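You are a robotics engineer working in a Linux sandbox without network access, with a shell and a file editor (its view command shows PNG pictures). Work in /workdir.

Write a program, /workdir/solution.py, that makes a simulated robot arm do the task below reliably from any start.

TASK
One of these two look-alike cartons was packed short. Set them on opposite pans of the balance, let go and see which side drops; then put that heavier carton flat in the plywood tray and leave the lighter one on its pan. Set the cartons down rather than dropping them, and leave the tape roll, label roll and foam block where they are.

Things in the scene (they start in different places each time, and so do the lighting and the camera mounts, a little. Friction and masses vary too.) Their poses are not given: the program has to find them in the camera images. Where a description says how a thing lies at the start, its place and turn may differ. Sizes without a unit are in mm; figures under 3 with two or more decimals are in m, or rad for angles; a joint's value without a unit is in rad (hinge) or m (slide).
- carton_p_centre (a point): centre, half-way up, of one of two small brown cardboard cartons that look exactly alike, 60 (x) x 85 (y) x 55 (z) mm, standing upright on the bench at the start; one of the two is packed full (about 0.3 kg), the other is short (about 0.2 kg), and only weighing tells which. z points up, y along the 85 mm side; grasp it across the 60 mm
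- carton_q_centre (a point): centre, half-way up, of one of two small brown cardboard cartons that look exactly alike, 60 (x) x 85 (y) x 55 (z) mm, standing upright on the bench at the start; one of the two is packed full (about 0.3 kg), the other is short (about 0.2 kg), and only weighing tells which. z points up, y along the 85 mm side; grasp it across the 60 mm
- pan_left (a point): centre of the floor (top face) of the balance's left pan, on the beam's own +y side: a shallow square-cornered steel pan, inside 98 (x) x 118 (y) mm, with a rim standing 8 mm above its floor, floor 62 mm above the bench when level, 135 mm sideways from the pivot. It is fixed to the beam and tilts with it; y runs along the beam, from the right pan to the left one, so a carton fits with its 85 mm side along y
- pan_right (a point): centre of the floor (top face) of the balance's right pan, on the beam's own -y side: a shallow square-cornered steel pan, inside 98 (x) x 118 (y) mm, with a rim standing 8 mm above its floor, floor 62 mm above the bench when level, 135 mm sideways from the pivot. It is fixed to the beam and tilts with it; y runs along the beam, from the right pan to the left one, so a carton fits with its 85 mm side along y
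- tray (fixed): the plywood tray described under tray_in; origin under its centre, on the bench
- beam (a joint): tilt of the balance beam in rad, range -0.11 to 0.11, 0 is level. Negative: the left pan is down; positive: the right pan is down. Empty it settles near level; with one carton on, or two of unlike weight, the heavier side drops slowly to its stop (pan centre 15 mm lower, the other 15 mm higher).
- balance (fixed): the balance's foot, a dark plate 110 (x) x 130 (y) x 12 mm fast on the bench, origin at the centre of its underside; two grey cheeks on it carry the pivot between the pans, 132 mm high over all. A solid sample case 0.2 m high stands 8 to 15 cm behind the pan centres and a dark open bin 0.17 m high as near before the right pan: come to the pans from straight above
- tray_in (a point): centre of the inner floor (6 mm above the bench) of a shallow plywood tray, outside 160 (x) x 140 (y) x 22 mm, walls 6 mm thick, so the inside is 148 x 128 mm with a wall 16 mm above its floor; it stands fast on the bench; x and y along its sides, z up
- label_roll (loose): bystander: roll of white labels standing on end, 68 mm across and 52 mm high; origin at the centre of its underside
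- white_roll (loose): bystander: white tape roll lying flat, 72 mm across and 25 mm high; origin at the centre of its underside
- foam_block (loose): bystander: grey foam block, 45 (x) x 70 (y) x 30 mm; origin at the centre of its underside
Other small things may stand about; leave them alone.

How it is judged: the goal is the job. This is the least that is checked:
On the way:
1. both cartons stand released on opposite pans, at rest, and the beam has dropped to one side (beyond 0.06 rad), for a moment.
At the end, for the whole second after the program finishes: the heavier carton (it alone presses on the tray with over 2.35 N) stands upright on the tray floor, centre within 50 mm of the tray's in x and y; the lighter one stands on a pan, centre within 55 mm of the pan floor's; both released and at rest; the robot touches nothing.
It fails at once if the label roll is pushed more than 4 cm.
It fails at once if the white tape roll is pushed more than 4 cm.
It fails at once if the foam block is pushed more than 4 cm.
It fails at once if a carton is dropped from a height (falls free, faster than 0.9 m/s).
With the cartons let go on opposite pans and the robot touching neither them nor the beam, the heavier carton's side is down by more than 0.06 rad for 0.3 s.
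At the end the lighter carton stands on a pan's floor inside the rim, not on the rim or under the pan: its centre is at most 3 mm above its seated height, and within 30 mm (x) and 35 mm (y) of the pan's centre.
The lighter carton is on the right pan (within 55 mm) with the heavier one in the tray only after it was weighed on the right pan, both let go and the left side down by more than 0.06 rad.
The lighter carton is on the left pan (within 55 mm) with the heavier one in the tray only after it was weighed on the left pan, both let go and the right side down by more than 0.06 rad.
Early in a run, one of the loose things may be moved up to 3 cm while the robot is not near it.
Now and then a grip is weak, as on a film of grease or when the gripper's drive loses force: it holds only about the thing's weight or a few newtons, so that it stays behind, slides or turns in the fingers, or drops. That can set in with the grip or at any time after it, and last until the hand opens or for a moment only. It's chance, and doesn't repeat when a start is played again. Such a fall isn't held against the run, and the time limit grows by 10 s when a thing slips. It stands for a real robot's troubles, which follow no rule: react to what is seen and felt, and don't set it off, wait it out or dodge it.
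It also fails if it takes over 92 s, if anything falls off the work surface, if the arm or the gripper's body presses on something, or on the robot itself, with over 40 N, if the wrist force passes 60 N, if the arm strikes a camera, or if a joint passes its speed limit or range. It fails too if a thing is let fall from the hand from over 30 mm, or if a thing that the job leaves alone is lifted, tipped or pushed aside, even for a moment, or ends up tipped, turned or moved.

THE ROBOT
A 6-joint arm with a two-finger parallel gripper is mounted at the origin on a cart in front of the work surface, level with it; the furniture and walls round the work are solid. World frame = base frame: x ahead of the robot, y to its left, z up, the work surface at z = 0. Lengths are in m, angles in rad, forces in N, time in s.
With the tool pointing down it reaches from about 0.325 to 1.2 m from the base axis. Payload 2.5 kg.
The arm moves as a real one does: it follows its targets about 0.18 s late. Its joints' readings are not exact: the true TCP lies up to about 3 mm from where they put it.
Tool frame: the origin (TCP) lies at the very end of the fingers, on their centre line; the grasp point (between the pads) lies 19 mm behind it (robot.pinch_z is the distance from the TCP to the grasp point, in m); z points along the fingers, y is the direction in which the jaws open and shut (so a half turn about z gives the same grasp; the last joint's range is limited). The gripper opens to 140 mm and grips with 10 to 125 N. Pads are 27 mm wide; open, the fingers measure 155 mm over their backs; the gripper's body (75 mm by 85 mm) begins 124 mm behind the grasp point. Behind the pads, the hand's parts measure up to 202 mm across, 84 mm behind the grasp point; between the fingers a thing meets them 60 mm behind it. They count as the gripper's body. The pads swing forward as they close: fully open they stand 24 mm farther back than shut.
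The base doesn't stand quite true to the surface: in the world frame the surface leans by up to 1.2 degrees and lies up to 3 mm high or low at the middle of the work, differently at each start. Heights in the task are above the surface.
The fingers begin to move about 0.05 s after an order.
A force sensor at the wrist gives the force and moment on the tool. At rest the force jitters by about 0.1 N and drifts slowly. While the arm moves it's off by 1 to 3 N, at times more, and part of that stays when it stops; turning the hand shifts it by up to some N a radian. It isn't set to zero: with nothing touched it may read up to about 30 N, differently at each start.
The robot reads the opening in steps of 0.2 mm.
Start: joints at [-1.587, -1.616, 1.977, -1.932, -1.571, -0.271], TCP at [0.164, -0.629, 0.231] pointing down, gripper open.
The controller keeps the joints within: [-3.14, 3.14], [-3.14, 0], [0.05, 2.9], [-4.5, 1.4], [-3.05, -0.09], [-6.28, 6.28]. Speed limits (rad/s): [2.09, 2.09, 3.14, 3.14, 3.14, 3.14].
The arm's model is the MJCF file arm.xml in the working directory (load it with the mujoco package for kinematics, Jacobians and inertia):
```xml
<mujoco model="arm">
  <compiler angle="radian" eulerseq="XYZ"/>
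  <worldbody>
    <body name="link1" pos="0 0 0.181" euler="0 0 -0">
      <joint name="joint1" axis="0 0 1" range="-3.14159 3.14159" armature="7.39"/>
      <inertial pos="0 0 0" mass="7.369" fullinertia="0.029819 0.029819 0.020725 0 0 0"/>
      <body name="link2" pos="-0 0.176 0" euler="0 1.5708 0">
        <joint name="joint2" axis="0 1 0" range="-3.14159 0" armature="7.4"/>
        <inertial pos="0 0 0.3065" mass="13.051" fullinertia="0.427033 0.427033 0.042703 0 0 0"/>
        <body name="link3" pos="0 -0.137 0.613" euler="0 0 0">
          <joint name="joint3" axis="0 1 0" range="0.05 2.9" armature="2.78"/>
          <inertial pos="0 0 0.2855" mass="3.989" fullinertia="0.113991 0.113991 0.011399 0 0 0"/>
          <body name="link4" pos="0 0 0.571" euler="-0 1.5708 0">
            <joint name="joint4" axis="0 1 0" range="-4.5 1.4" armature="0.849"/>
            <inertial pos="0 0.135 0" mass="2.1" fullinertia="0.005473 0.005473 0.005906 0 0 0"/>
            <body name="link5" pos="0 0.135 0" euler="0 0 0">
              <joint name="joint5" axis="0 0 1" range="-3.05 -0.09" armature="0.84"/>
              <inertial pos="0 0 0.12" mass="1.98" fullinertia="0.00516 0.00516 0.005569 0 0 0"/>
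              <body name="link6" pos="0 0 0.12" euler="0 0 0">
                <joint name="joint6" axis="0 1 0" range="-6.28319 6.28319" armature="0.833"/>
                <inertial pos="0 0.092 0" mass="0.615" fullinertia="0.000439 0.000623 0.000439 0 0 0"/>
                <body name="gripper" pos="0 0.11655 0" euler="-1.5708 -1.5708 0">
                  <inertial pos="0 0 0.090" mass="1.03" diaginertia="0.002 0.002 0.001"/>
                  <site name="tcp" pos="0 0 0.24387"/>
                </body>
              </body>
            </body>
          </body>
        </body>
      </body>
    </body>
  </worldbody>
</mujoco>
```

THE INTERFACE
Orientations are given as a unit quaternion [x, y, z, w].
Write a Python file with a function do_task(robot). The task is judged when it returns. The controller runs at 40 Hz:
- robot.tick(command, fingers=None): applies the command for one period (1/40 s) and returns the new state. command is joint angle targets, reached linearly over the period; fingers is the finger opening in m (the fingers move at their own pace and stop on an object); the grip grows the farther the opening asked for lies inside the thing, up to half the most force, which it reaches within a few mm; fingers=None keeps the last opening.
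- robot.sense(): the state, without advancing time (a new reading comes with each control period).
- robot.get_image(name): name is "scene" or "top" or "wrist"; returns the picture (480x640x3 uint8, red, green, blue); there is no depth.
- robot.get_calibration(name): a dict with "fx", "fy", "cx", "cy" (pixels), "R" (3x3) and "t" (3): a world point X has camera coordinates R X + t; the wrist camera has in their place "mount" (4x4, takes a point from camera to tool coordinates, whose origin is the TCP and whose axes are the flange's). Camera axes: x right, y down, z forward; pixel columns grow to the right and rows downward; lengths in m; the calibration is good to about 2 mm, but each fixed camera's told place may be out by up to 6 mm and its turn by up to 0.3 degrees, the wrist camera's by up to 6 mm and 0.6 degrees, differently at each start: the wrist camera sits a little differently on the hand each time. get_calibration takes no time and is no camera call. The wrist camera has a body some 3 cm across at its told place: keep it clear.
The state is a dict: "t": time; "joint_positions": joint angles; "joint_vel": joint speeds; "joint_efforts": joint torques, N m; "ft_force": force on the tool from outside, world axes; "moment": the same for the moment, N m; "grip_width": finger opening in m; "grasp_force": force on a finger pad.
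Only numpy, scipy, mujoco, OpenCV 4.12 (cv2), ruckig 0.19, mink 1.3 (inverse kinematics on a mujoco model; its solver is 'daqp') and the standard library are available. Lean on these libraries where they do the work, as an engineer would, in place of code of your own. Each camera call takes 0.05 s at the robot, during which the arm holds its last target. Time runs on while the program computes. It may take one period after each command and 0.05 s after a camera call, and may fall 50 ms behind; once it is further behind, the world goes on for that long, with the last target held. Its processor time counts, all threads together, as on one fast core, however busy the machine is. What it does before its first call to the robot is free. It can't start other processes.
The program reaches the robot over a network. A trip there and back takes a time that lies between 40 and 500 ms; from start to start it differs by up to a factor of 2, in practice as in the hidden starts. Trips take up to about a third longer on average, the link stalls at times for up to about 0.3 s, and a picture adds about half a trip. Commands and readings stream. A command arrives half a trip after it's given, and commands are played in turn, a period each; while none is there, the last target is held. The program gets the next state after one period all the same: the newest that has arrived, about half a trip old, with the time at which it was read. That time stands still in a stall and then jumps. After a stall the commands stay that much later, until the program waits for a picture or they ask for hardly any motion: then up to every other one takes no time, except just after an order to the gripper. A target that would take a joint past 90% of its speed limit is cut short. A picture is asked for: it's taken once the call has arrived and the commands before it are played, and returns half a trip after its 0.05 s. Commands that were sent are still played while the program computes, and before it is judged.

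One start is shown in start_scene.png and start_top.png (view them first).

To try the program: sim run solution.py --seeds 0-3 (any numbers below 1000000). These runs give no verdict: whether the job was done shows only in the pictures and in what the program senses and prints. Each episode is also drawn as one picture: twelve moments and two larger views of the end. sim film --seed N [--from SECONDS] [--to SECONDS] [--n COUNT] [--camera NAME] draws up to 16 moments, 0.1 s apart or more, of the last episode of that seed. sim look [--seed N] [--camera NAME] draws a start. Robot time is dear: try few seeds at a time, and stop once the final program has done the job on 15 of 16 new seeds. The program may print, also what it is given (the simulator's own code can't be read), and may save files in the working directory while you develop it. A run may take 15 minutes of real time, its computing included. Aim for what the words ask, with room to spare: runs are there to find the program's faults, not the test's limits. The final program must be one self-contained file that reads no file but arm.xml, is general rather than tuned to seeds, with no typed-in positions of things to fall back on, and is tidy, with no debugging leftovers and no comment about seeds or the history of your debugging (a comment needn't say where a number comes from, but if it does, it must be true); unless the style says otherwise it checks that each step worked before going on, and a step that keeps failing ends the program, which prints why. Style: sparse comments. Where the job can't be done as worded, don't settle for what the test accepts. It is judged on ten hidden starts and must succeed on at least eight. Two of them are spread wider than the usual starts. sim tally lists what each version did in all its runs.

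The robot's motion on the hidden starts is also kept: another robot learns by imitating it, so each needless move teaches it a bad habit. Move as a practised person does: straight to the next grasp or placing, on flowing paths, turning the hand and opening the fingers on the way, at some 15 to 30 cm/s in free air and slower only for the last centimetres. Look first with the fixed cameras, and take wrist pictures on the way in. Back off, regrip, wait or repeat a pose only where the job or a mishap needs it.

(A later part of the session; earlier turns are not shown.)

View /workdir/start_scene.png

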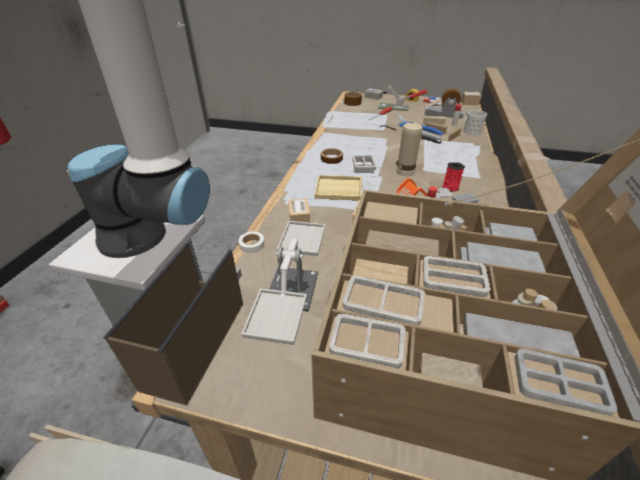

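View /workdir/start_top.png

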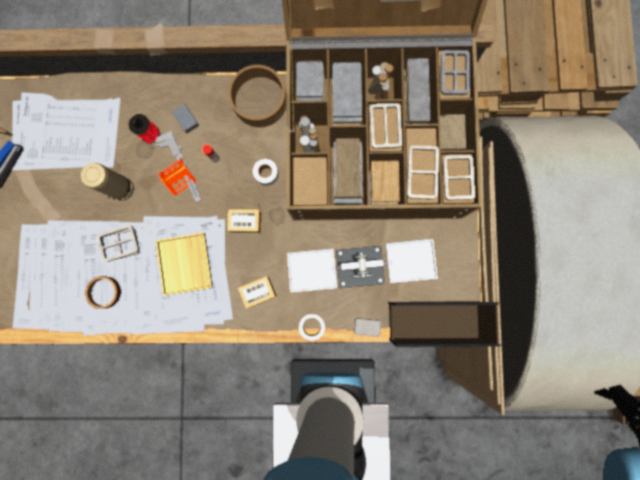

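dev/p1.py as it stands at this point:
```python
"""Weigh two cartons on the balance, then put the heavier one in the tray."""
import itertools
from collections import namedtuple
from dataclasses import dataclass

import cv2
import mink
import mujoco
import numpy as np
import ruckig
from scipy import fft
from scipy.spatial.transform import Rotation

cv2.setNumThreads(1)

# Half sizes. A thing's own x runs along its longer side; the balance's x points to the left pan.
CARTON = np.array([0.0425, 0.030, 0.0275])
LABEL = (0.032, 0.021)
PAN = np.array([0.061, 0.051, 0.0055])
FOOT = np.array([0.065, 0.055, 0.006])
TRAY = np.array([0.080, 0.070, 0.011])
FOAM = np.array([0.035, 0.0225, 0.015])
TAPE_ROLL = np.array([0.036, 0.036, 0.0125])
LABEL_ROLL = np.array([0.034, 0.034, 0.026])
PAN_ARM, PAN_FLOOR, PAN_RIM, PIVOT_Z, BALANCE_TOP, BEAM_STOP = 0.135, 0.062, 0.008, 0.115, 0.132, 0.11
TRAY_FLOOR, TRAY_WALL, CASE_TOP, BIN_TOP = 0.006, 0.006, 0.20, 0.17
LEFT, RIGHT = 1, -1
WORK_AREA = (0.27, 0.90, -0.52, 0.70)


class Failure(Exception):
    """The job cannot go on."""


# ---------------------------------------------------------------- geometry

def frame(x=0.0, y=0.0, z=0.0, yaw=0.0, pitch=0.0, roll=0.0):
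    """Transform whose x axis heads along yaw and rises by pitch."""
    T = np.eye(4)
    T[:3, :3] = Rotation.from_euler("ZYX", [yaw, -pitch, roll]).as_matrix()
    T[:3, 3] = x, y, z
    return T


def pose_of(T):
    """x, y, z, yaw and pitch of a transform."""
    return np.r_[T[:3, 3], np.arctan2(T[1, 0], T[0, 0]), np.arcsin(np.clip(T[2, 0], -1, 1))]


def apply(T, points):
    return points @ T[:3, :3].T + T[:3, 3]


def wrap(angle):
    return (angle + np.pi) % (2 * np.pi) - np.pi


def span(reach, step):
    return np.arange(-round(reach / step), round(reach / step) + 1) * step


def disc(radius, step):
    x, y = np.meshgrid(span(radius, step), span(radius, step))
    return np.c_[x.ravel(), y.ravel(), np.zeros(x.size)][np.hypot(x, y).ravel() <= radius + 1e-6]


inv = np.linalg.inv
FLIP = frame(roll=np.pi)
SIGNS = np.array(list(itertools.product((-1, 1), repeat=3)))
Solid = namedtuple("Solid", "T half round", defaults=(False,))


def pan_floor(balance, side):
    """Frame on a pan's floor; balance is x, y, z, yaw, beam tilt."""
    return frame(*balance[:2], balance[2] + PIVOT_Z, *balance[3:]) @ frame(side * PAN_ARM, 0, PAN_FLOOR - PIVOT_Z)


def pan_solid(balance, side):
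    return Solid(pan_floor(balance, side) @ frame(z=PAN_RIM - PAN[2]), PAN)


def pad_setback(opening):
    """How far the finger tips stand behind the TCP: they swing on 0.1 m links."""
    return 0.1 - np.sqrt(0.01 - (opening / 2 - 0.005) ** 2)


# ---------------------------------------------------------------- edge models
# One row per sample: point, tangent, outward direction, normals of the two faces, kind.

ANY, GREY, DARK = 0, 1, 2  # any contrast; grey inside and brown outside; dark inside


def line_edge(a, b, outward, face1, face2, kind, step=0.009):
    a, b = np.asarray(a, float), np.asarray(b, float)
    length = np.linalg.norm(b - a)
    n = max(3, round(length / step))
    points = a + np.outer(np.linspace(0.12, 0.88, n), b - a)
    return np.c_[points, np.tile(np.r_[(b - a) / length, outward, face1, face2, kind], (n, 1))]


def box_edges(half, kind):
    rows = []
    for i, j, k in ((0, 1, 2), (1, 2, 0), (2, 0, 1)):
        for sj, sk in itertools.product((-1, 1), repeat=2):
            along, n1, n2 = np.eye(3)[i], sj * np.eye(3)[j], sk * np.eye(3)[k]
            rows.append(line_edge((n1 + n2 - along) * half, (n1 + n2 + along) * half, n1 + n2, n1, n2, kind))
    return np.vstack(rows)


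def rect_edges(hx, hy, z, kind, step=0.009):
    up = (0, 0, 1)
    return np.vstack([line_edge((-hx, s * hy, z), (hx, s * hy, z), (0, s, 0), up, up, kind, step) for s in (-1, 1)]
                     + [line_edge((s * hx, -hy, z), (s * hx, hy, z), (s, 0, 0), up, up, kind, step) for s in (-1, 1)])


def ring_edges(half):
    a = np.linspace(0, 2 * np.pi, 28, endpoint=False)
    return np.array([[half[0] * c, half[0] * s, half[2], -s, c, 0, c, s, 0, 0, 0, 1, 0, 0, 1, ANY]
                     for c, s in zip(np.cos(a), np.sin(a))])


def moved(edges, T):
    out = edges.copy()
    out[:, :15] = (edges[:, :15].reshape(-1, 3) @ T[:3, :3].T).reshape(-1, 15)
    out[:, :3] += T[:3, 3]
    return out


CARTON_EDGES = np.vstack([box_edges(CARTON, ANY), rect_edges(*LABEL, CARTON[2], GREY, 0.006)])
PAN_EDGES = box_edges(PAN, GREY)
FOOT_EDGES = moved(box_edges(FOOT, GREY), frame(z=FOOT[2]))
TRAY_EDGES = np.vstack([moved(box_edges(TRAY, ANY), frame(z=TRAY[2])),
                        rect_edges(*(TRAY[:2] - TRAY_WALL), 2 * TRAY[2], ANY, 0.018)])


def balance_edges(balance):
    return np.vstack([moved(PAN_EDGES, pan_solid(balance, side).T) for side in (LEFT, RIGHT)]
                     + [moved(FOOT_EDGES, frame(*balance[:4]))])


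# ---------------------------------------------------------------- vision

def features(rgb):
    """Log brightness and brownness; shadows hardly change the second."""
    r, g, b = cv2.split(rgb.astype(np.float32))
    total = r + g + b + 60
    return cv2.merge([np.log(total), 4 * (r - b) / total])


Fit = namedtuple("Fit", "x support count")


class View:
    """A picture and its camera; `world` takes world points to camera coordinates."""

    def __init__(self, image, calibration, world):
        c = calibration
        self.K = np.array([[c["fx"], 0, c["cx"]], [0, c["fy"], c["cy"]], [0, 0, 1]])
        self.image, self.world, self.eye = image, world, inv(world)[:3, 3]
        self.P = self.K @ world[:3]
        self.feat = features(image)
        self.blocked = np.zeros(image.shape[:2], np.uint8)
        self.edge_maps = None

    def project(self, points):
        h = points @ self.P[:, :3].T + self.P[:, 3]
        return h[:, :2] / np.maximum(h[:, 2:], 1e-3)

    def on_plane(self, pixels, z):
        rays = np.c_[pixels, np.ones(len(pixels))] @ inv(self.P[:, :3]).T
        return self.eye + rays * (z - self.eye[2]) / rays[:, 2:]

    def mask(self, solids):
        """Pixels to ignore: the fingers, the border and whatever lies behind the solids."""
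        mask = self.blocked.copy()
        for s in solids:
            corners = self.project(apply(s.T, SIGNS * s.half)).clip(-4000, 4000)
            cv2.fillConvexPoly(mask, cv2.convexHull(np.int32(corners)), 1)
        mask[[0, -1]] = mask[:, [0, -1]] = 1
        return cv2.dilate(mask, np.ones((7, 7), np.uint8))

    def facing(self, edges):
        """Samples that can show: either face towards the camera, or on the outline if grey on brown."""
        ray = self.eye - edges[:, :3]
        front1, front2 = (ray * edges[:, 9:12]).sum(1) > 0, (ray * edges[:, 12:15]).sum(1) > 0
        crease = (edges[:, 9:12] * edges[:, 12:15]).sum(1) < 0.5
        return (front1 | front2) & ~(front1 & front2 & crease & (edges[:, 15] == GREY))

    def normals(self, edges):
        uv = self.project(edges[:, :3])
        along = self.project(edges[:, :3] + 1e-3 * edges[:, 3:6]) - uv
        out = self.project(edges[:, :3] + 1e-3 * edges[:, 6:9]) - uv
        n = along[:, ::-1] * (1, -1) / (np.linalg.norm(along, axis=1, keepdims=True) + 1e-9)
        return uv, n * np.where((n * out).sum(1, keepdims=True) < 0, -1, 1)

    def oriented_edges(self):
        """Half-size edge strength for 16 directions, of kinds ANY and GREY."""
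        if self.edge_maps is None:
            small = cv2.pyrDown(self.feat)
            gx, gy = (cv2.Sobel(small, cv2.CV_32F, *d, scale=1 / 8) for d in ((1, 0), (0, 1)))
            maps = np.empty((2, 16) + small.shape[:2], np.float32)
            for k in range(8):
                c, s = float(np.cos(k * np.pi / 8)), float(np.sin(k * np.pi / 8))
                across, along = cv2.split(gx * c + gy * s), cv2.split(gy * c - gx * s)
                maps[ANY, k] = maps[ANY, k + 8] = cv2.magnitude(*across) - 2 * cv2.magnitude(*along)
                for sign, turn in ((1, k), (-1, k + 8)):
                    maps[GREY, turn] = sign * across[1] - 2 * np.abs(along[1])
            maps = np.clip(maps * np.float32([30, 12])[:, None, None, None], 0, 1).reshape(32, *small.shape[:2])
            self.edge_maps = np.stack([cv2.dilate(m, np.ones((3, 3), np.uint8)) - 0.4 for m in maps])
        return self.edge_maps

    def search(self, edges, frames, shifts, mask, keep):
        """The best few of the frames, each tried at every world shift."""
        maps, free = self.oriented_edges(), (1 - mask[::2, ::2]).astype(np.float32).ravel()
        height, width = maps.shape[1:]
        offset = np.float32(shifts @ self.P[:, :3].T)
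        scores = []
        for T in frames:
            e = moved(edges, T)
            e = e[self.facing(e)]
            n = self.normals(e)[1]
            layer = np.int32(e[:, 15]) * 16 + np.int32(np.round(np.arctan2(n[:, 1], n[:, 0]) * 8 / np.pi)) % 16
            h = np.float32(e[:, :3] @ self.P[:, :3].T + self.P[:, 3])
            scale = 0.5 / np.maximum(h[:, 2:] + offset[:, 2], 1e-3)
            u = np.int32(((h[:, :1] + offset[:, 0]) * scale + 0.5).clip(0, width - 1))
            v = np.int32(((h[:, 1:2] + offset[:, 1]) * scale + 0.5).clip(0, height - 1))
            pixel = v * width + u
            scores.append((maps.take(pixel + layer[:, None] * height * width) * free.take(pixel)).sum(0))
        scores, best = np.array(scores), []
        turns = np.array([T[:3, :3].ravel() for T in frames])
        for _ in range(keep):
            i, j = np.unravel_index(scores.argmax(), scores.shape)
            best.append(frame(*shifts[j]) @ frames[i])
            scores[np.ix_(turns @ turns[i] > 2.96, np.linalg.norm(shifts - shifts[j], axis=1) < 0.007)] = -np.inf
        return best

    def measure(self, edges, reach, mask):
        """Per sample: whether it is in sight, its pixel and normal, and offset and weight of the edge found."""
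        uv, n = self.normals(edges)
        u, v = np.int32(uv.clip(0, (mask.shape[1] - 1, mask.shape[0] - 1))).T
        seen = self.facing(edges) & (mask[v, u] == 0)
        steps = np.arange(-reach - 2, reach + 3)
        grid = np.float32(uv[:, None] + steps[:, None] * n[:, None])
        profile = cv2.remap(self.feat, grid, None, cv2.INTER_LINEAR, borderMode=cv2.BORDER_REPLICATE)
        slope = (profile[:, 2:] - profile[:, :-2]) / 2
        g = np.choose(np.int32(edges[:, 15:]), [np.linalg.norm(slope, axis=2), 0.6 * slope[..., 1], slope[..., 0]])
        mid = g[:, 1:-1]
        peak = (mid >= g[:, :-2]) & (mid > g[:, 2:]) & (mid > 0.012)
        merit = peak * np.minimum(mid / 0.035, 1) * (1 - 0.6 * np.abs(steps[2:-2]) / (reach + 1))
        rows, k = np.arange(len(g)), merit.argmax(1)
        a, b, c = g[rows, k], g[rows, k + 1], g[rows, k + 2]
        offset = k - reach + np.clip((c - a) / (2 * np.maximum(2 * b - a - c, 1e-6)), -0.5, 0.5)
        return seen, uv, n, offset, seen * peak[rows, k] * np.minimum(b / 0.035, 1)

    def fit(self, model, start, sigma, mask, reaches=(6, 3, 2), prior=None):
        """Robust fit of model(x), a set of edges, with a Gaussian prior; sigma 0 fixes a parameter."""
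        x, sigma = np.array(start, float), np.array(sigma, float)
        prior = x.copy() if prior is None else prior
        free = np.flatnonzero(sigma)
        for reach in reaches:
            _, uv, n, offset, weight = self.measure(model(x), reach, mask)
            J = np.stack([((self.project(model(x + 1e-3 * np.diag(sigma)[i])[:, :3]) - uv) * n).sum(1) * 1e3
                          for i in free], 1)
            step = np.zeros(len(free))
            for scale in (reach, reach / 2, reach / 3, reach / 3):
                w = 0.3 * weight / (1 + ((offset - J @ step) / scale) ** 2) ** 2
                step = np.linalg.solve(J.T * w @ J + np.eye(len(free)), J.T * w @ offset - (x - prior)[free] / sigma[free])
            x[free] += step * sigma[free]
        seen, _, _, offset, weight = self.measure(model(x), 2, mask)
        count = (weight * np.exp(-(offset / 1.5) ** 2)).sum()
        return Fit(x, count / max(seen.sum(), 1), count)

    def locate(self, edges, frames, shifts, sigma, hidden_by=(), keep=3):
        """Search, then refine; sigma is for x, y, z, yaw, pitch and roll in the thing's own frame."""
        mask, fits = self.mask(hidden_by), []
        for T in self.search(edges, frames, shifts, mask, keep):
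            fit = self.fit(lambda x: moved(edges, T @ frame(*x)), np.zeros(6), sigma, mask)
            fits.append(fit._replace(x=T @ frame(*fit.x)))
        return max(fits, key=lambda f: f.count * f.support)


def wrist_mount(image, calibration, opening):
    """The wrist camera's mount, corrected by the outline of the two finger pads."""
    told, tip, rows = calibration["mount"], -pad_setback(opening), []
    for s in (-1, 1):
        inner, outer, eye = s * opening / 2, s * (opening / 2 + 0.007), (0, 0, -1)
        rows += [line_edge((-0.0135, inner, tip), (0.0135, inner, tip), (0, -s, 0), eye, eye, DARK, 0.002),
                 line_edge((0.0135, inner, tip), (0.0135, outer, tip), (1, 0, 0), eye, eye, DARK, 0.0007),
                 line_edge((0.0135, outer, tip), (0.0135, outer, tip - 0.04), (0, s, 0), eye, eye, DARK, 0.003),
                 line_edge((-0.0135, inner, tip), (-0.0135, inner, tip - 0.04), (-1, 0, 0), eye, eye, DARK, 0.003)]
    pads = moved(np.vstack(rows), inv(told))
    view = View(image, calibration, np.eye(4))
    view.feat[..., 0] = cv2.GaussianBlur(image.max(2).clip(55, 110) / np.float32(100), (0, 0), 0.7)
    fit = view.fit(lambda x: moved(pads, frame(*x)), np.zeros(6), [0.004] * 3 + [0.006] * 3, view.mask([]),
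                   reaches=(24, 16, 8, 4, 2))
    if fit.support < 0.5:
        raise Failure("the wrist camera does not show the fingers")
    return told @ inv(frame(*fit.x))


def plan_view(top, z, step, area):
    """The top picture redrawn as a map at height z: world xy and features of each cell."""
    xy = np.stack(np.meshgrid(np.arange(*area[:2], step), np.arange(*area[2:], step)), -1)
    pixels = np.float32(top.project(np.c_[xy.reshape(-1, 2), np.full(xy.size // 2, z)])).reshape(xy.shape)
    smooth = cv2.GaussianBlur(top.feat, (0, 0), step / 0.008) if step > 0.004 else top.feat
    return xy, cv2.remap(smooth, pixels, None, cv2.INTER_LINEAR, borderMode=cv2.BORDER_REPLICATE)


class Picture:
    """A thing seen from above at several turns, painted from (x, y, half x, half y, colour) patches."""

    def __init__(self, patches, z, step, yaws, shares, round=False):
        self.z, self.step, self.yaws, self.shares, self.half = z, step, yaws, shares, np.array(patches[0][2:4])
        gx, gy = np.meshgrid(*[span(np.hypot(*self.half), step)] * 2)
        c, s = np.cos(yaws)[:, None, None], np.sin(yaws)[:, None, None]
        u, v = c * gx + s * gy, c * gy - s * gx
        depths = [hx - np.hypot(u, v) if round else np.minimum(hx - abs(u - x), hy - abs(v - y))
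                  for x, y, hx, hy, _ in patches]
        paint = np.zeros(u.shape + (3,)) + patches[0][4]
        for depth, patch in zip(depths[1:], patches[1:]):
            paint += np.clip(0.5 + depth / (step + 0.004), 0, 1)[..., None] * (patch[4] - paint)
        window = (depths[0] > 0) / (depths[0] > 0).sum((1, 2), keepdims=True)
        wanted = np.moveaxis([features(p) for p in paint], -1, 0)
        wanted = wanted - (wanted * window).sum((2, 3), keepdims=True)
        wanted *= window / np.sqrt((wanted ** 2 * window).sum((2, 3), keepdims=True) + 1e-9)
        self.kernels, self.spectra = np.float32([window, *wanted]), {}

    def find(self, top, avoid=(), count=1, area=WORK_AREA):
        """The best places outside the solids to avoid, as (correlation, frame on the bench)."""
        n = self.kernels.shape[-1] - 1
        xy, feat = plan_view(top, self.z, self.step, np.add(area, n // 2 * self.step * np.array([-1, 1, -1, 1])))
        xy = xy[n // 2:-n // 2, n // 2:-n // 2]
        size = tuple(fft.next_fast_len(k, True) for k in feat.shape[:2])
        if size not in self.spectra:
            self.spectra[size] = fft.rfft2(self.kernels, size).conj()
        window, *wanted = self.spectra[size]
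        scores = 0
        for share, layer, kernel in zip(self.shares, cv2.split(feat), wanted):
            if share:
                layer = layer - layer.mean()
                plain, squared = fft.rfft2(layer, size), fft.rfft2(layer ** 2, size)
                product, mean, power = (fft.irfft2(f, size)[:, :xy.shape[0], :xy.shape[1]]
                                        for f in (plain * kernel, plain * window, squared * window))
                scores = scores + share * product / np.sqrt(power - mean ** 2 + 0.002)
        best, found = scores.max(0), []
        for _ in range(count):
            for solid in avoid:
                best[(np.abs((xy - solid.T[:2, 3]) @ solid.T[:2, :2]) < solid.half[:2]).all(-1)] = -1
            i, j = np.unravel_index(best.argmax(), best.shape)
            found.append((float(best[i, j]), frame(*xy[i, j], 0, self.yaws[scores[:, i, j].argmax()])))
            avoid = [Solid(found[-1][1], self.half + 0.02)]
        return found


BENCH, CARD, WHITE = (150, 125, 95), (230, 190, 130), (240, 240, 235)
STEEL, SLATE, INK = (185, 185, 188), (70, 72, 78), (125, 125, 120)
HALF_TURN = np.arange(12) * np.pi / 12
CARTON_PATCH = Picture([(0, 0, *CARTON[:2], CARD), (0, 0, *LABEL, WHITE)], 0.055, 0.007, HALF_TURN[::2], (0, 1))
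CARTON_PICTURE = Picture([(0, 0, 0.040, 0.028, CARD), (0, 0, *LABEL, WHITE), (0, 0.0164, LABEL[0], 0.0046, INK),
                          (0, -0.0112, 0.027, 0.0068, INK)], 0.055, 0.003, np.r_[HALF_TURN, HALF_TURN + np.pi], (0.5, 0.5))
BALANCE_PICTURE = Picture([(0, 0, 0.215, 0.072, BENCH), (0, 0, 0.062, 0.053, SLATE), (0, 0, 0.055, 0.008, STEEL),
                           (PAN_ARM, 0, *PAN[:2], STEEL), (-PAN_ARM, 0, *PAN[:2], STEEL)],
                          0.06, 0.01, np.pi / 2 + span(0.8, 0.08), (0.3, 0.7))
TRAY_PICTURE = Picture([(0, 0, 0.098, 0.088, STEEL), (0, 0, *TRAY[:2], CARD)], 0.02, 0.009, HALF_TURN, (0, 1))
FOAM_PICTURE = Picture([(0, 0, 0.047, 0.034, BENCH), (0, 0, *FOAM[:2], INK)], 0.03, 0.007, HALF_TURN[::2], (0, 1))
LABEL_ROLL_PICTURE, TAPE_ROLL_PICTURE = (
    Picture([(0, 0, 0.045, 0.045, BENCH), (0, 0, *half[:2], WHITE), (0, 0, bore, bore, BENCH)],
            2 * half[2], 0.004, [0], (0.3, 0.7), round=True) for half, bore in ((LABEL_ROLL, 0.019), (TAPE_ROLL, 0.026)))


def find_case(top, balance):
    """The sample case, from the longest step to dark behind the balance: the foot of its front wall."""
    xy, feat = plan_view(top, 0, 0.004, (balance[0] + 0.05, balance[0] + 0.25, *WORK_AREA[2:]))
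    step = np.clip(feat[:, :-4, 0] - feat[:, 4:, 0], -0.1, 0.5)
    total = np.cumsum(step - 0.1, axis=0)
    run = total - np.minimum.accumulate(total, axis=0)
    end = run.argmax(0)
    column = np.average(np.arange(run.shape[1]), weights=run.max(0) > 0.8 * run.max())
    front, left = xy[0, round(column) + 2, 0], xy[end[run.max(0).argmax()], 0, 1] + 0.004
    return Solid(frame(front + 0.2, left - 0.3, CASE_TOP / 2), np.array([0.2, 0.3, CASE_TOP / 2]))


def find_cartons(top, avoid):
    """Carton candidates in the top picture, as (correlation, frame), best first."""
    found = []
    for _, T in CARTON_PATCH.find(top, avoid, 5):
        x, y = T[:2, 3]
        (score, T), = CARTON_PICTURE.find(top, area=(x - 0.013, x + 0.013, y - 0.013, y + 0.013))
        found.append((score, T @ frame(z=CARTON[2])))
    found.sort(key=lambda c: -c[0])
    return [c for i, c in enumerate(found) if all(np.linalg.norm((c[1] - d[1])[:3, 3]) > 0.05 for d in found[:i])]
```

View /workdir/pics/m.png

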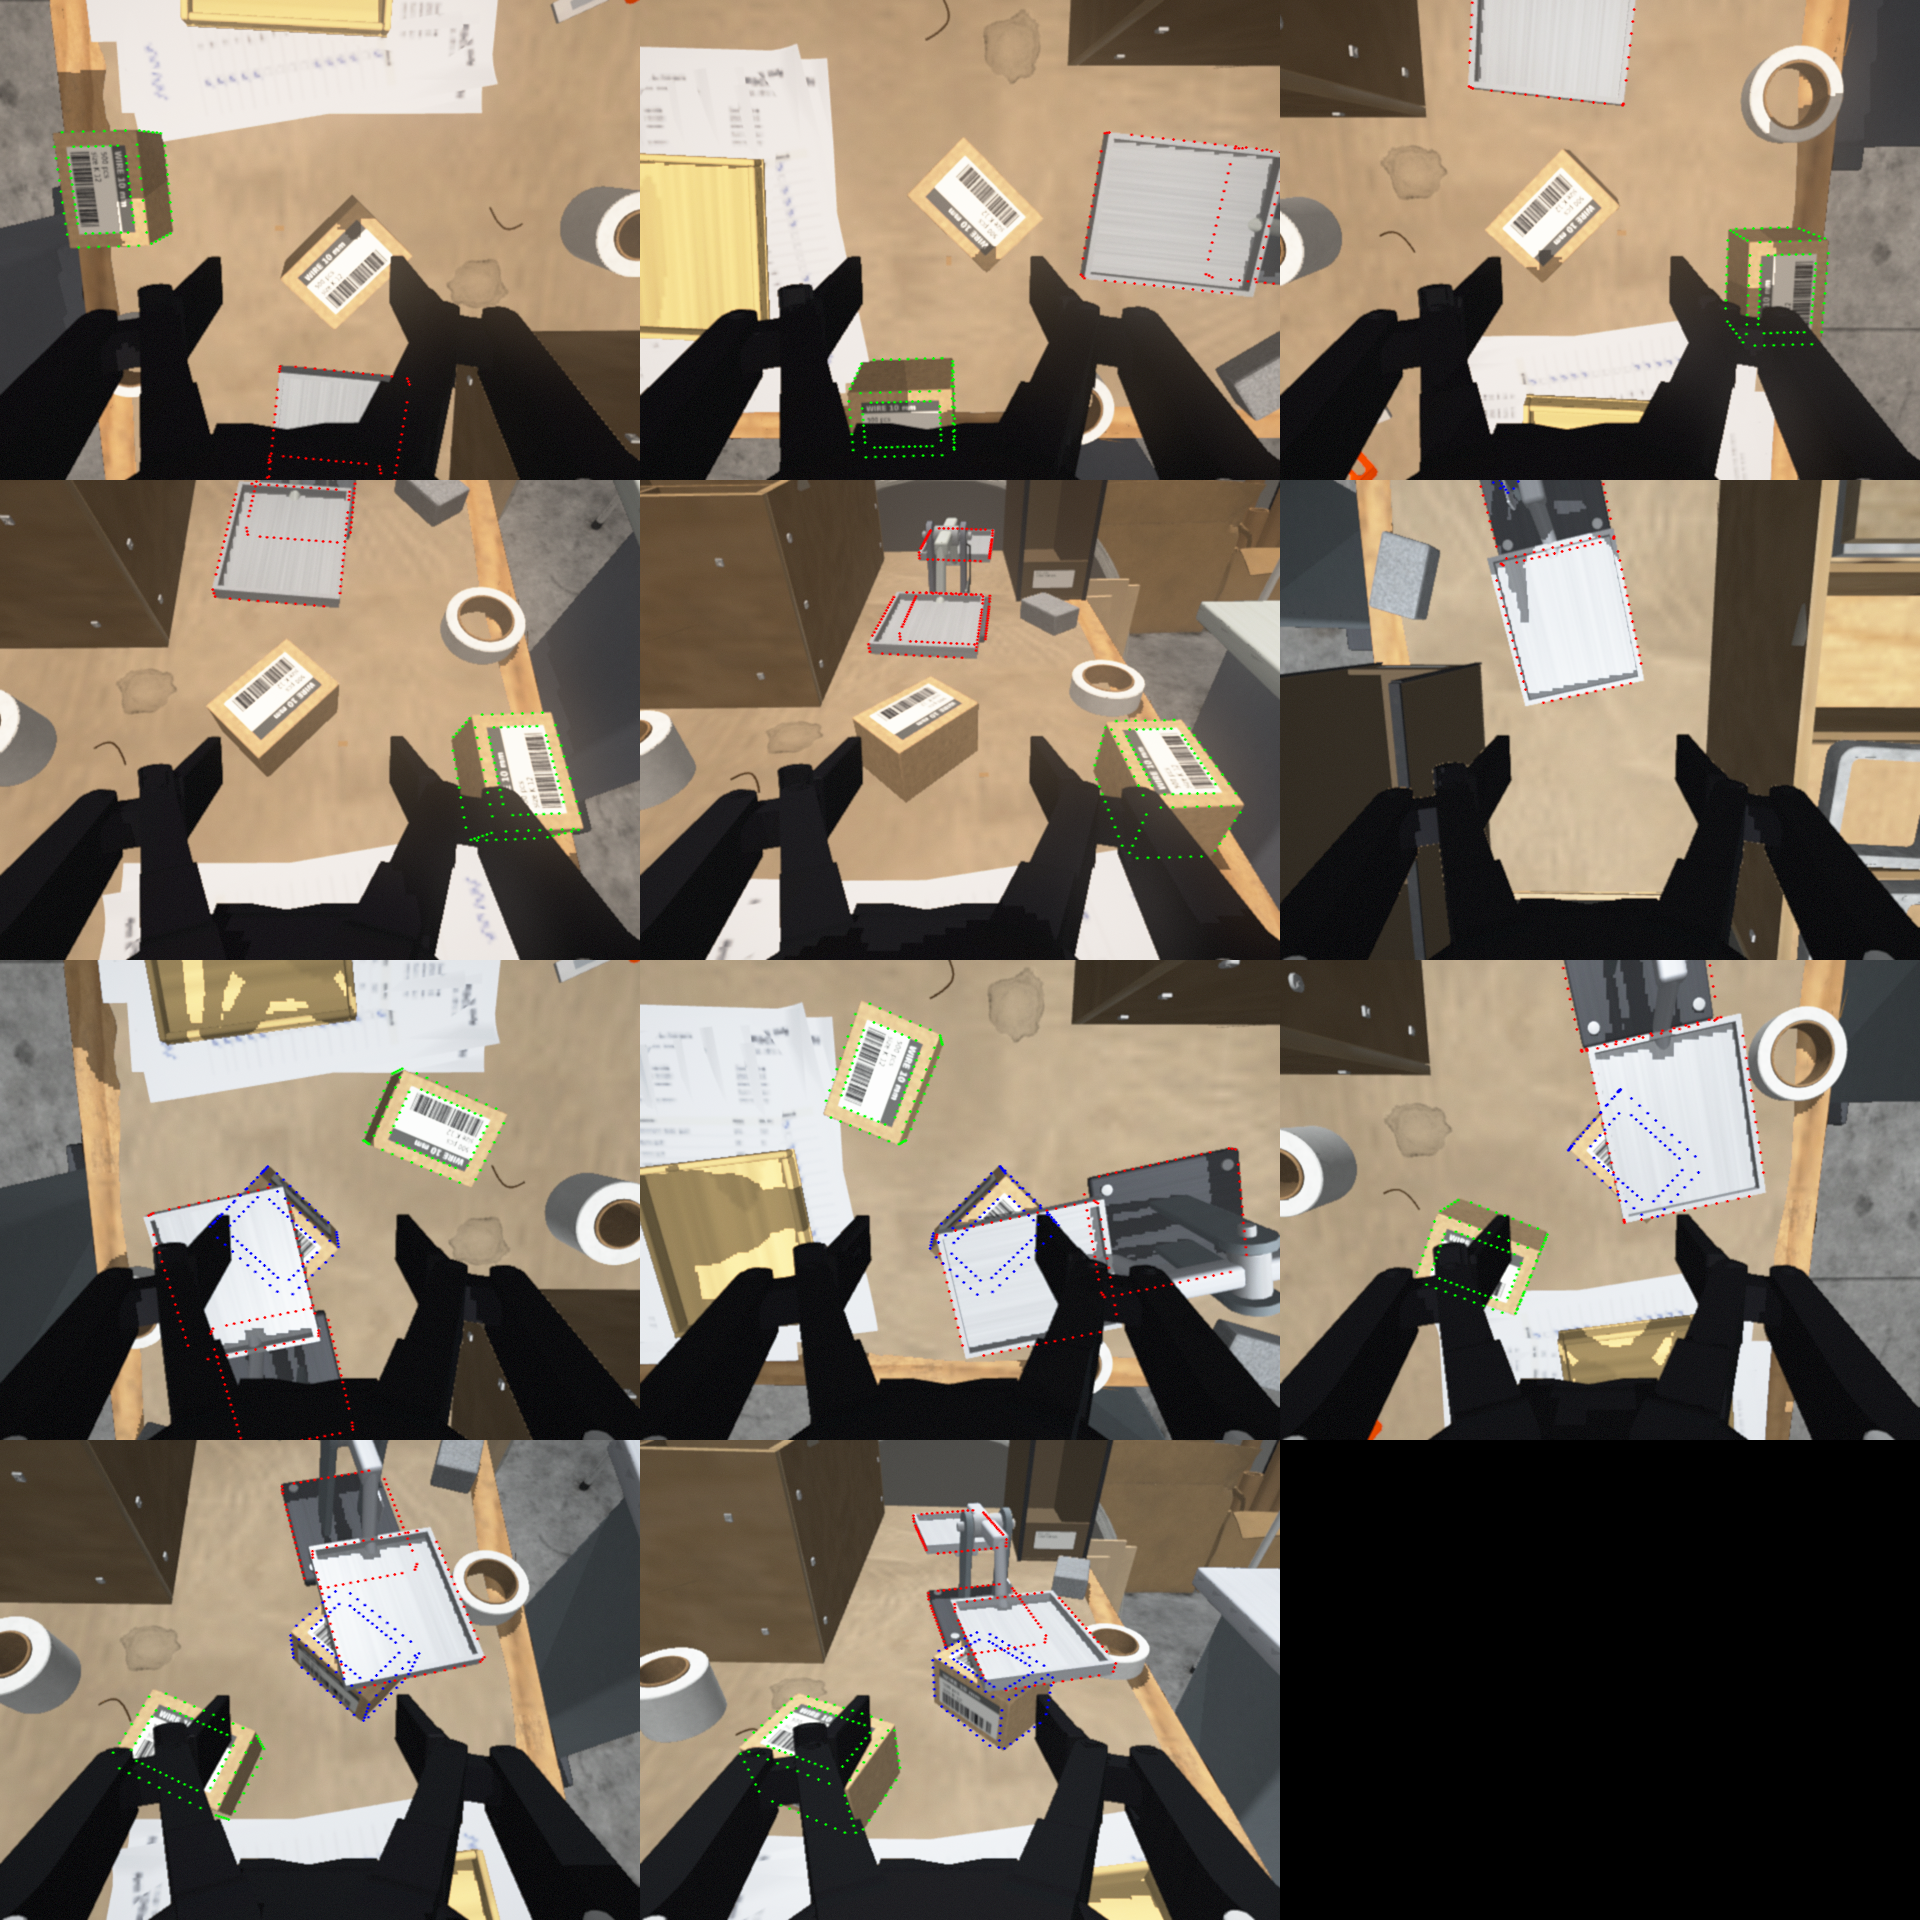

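```bash
cd /workdir; export OMP_NUM_THREADS=1; python - <<'E'
s=open('dev/p1.py').read()
i=s.index('def find_case'); j=s.index('def find_cartons')
s=s[:i]+'''def find_case(top, balance):
    """The sample case, from the long step to dark behind the balance: the foot of its front wall."""
    xy, feat = plan_view(top, 0, 0.004, (balance[0] + 0.05, balance[0] + 0.25, balance[1] - 0.15, WORK_AREA[3]))
    step = feat[:, :-4, 0] - feat[:, 4:, 0]
    typical = np.median(step[:55], axis=0)
    column = round(np.average(np.arange(len(typical)), weights=typical > 0.8 * typical.max()))
    end = 30 + np.argmax(np.convolve(step[30:, column], np.ones(5) / 5, "valid") < 0.25 * typical.max())
    front, left = xy[end + 2, column + 2]
    return Solid(frame(front + 0.2, left - 0.3, CASE_TOP / 2), np.array([0.2, 0.3, CASE_TOP / 2]))


'''+s[j:]
s=s.replace("PAN = np.array([0.061, 0.051, 0.0055])","PAN = np.array([0.062, 0.052, 0.0055])")
s=s.replace('''PAN_EDGES = box_edges(PAN, GREY)
FOOT_EDGES = moved(box_edges(FOOT, GREY), frame(z=FOOT[2]))
''','''PAN_EDGES = box_edges(PAN, GREY)
FOOT_EDGES = moved(box_edges(FOOT, GREY), frame(z=FOOT[2]))
FOOT_EDGES = FOOT_EDGES[FOOT_EDGES[:, 3] != 0]
''')
open('dev/p1.py','w').write(s)
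E
python dev/t1.py; python dev/t2.py
cat > dev/t3.py <<'E'
import pickle,numpy as np,base,mujoco
from scipy.spatial.transform import Rotation as R
np.set_printoptions(precision=4,suppress=True,linewidth=150)
L=pickle.load(open('data/e1_575.pkl','rb'))[1]
for p,f,s in L[150:200:2]: print(s['t'],p[:3],(base.fk(s['joint_positions'])[:3,3]-p[:3])*1e3,np.abs(s['joint_vel']).max().round(3),s['ft_force'].round(2))
print([round(s['grip_width'],4) for p,f,s in L[46:80]])
m=mujoco.MjModel.from_xml_string('<mujoco><worldbody>'+'<geom type="box" size="1 1 1"/>'*2+'</worldbody></mujoco>');d=mujoco.MjData(m)
rng=np.random.default_rng(0);e=[]
for i in range(5000):
    h=rng.uniform(.004,.06,(2,3));p=rng.uniform(-.06,.06,(2,3));Q=R.random(2).as_matrix() if i%2 else R.from_euler('z',rng.uniform(0,3,(2,1))).as_matrix()
    m.geom_size[:]=h;d.geom_xpos[:]=p;d.geom_xmat[:]=Q.reshape(2,9)
    g=mujoco.mj_geomDistance(m,d,0,1,.2,None)
    A=np.vstack([Q[0].T,Q[1].T]+[np.cross(a,b) for a in Q[0].T for b in Q[1].T]);n=np.linalg.norm(A,axis=1);A=A[n>1e-6]/n[n>1e-6,None]
    e.append((g,(abs(A@(p[1]-p[0]))-abs(A@Q[0])@h[0]-abs(A@Q[1])@h[1]).max()))
e=np.array(e);print((e[:,0]<e[:,1]-1e-4).sum(),((e[:,0]>1e-4)&(e[:,1]<0)).sum(),e[e[:,0]<e[:,1]-1e-4][:8])
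E
cd /workdir; PYTHONPATH=dev python dev/t3.py
```

```text
0 bal 0.89 tray 0.93 0.56 cart [0.86 0.83 0.5 ] rolls [0.88 0.85 0.92] [ 0.41 -0.04] [0.669 0.111] [0.14 0.04 0.04 0.08]
1 bal 0.90 tray 0.94 0.64 cart [0.88 0.88 0.53] rolls [0.86 0.84 0.92] [ 0.4  -0.09] [0.671 0.112] [0.1  0.02 0.04 0.09]
2 bal 0.88 tray 0.86 0.62 cart [0.82 0.47 0.43] rolls [0.9  0.88 0.83] [ 0.39 -0.09] [0.671 0.113] [0.07 0.02 0.04 0.08]
14 bal 0.90 tray 0.95 0.57 cart [0.86 0.69 0.42] rolls [0.71 0.84 0.75] [ 0.36 -0.09] [0.668 0.112] 
27 bal 0.88 tray 0.90 0.61 cart [0.83 0.43 0.36] rolls [0.82 0.86 0.72] [ 0.37 -0.08] [0.672 0.113] 
30 bal 0.92 tray 0.88 0.55 cart [0.81 0.47 0.35] rolls [0.86 0.84 0.84] [ 0.38 -0.08] [0.67 0.11] 
38 bal 0.89 tray 0.89 0.56 cart [0.85 0.46 0.43] rolls [0.86 0.86 0.85] [ 0.4  -0.06] [0.671 0.114] 
41 bal 0.91 tray 0.95 0.55 cart [0.84 0.46 0.41] rolls [0.85 0.86 0.89] [ 0.38 -0.08] [0.67  0.112] 
64 bal 0.86 tray 0.78 0.60 cart [0.8  0.47 0.42] rolls [0.86 0.84 0.91] [ 0.37 -0.11] [0.671 0.113] 
65 bal 0.92 tray 0.95 0.57 cart [0.83 0.52 0.4 ] rolls [0.84 0.83 0.89] [ 0.38 -0.11] [0.671 0.113] 
72 bal 0.92 tray 0.95 0.57 cart [0.83 0.66 0.48] rolls [0.85 0.87 0.9 ] [ 0.37 -0.08] [0.672 0.112] 
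89 bal 0.91 tray 0.92 0.58 cart [0.74 0.51 0.41] rolls [0.85 0.87 0.87] [ 0.36 -0.08] [0.671 0.111] 
90 bal 0.85 tray 0.96 0.57 cart [0.85 0.52 0.42] rolls [0.88 0.86 0.87] [ 0.38 -0.09] [0.671 0.115] 
91 bal 0.87 tray 0.92 0.57 cart [0.82 0.55 0.42] rolls [0.87 0.85 0.84] [ 0.38 -0.09] [0.671 0.111] 
[0.832 0.784 0.529 0.737 0.434 0.351 0.628 0.791 0.671 0.667 0.108]
[0.949 0.961 0.688 0.885 0.876 0.561 0.95  0.895 0.963 0.673 0.116]
[ 0.0032 -0.0032  0.0005] [0.001  0.0015 0.0032]
[-0.0016 -0.0037  0.001 ] [ 0.0019 -0.0005  0.0047]
top [ 0.5309 -0.0946  0.      1.4642  0.    ] [ 0.373   0.248   0.0275 -1.5708  0.    ]
[ 0.0032 -0.0032  0.0004] [0.001  0.0015 0.0032] 0.039299997000000086
[ 0.5378 -0.1058  0.0035  1.4638 -0.0055] 0.59  57 [ 0.361   0.2     0.0275 -1.8708] 0.00   0 0.069 0.038
[ 0.5376 -0.1021  0.004   1.4625  0.0005] 0.65  59 [ 0.3612  0.2344  0.0274 -1.4672] 0.33   3 0.064 0.037
[ 0.5365 -0.1002  0.0003  1.463   0.0008] 0.98  18 [ 0.3764  0.2404  0.0283 -1.5479] 0.87  76 0.055 0.037
[ 0.5379 -0.0993  0.004   1.4615  0.0027] 0.73  46 [ 0.3756  0.2407  0.0278 -1.5441] 0.84  50 0.063 0.037
[ 0.5368 -0.1011  0.0028  1.4624  0.0037] 0.99  29 [ 0.3765  0.2413  0.0271 -1.5446] 0.77  70 0.064 0.037
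[ 0.5374 -0.0979  0.0023  1.4669  0.0001] 0.66  47 [ 0.3765  0.2398  0.0288 -1.5406] 0.72  73 0.072 0.038
[ 0.5364 -0.0967  0.0026  1.463  -0.0111] 0.56  80 [ 0.3762  0.2387  0.0297 -1.5476] 0.78  79 0.055 0.039
top [0.4905 0.0053 0.     1.7899 0.    ] [0.636  0.228  0.0275 2.8798 0.    ]
[-0.0001 -0.0029 -0.003 ] [ 0.0004 -0.0003  0.0042] 0.03911146799999976
[ 0.4983  0.0085  0.0042  1.7888 -0.0065] 0.66  41 [0.624  0.18   0.0275 2.5798] 0.00   0 0.057 0.036[0.4663 0.0454 0.0276 1.0128] 0.66   4 0.16
[ 0.4983  0.0088  0.0027  1.7888 -0.006 ] 0.63  63 [0.592  0.248  0.0275 2.5798] 0.00   0 0.054 0.040[0.4972 0.1678 0.0275 2.4381] 0.79  18 0.17
[ 0.4967  0.011   0.0002  1.7771 -0.0002] 0.64  31 [0.6225 0.255  0.0268 2.7408] 0.81  70 0.072 0.041[0.4975 0.17   0.0263 2.3714] 0.84  36 0.16
[ 0.499   0.0105  0.0014  1.7776 -0.0002] 0.67  43 [0.6251 0.2542 0.0264 2.7504] 0.85  75 0.063 0.038[0.5003 0.1691 0.0271 2.3692] 0.89  39 0.14
[0.4989 0.0077 0.0037 1.7807 0.0046] 0.69  47 [0.6246 0.2522 0.0257 2.7508] 0.87  61 0.062 0.029[0.4987 0.1661 0.0275 2.4211] 0.78  20 0.11
[0.4984 0.0099 0.0025 1.7828 0.0006] 0.56  48 [0.6233 0.2538 0.0291 2.7192] 0.66  34 0.051 0.025[0.4985 0.1683 0.0274 2.3665] 0.78  35 0.13
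[ 0.499   0.0123  0.0021  1.7876 -0.0004] 0.51  73 [0.6244 0.252  0.0269 2.7347] 0.83  38 0.055 0.025[0.4998 0.1694 0.0266 2.2539] 0.61  29 0.13
Traceback (most recent call last):
  File "/workdir/dev/t3.py", line 1, in <module>
    import pickle,numpy as np,base,mujoco
  File "/workdir/dev/base.py", line 1, in <module>
    import numpy as np, mujoco, mink, pickle, time
ModuleNotFoundError: No module named 'mink'
```

```bash
cd /workdir; python dev/t3.py
```

```text
4.225 [ 0.55   -0.0922  0.1892] [  0.519  -61.7624   6.2173] 0.366 [-0.19 -5.91 -3.96]
4.275 [ 0.55   -0.0768  0.1877] [  0.6633 -64.6942   6.5203] 0.409 [ 0.27 -5.15 -3.4 ]
4.325 [ 0.55   -0.0621  0.1862] [  0.7973 -65.9591   6.6507] 0.446 [-0.5  -5.14 -3.39]
4.375 [ 0.55   -0.0483  0.1848] [  0.913  -65.4981   6.6097] 0.469 [-0.03 -5.1  -2.56]
4.4333 [ 0.55   -0.036   0.1836] [  1.0082 -60.8987   6.1484] 0.483 [-0.4  -4.88 -3.25]
4.475 [ 0.55   -0.0253  0.1825] [  1.0364 -59.5261   6.0061] 0.481 [-0.46 -4.44 -3.32]
4.525 [ 0.55   -0.0166  0.1817] [  1.0232 -54.2848   5.4733] 0.468 [ 0.68 -3.71 -3.44]
4.5833 [ 0.55   -0.0098  0.181 ] [  0.9522 -45.7444   4.6087] 0.434 [-0.26 -4.43 -2.91]
4.625 [ 0.55   -0.0049  0.1805] [  0.8697 -40.5572   4.0848] 0.401 [ 0.56 -3.96 -3.4 ]
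4.675 [ 0.55   -0.0019  0.1802] [  0.738  -32.821    3.3009] 0.35 [-0.15 -4.22 -3.89]
4.725 [ 0.55   -0.0004  0.18  ] [  0.5931 -25.1455   2.5255] 0.294 [-0.28 -3.62 -3.26]
4.775 [ 0.55 -0.    0.18] [  0.4426 -18.1013   1.8099] 0.236 [-0.32 -3.64 -3.26]
4.825 [0.55 0.   0.18] [  0.3128 -12.3433   1.2324] 0.179 [-0.34 -3.33 -3.7 ]
4.8833 [0.55 0.   0.18] [ 0.1897 -7.5779  0.7538] 0.118 [-0.4  -4.11 -3.35]
4.925 [0.55 0.   0.18] [ 0.1281 -5.2498  0.5218] 0.085 [-0.75 -4.11 -3.86]
4.9833 [0.55 0.   0.18] [ 0.0701 -3.0962  0.3066] 0.052 [-0.75 -4.83 -3.31]
5.025 [0.55 0.   0.18] [ 0.0471 -2.1079  0.2094] 0.036 [-0.46 -4.58 -3.46]
5.075 [0.55 0.   0.18] [ 0.027  -1.3191  0.1302] 0.024 [-0.62 -4.46 -3.55]
5.125 [0.55 0.   0.18] [ 0.0185 -0.8245  0.0847] 0.014 [-0.36 -4.52 -3.22]
5.3 [0.55 0.   0.18] [ 0.0036 -0.1746  0.02  ] 0.003 [-0.42 -4.47 -3.22]
5.3417 [0.55   0.0004 0.1799] [ 0.0452 -0.5493  0.1002] 0.001 [-0.43 -4.41 -3.23]
5.3917 [0.5498 0.0019 0.1796] [ 0.1953 -1.9825  0.3928] 0.001 [-0.48 -4.46 -3.28]
5.4417 [0.5495 0.0049 0.179 ] [ 0.4881 -4.8694  0.9746] 0.007 [-0.4  -4.66 -3.06]
5.5 [0.549  0.0098 0.178 ] [ 0.938  -9.2008  1.8481] 0.028 [-0.48 -5.1  -3.13]
5.5417 [0.5483 0.0166 0.1767] [  1.5507 -15.1431   3.0441] 0.049 [-0.01 -5.09 -3.01]
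[0.1401, 0.1401, 0.1401, 0.1401, 0.1401, 0.1401, 0.1341, 0.1302, 0.124, 0.1176, 0.1114, 0.103, 0.0989, 0.0927, 0.0904, 0.09, 0.09, 0.09, 0.09, 0.09, 0.09, 0.09, 0.09, 0.09, 0.09, 0.09, 0.09, 0.09, 0.09, 0.09, 0.09, 0.09, 0.09, 0.09]
168 0 [[0.     0.0045]
 [0.     0.0034]
 [0.     0.0626]
 [0.     0.0735]
 [0.     0.0014]
 [0.     0.058 ]
 [0.     0.0079]
 [0.     0.0281]]
```

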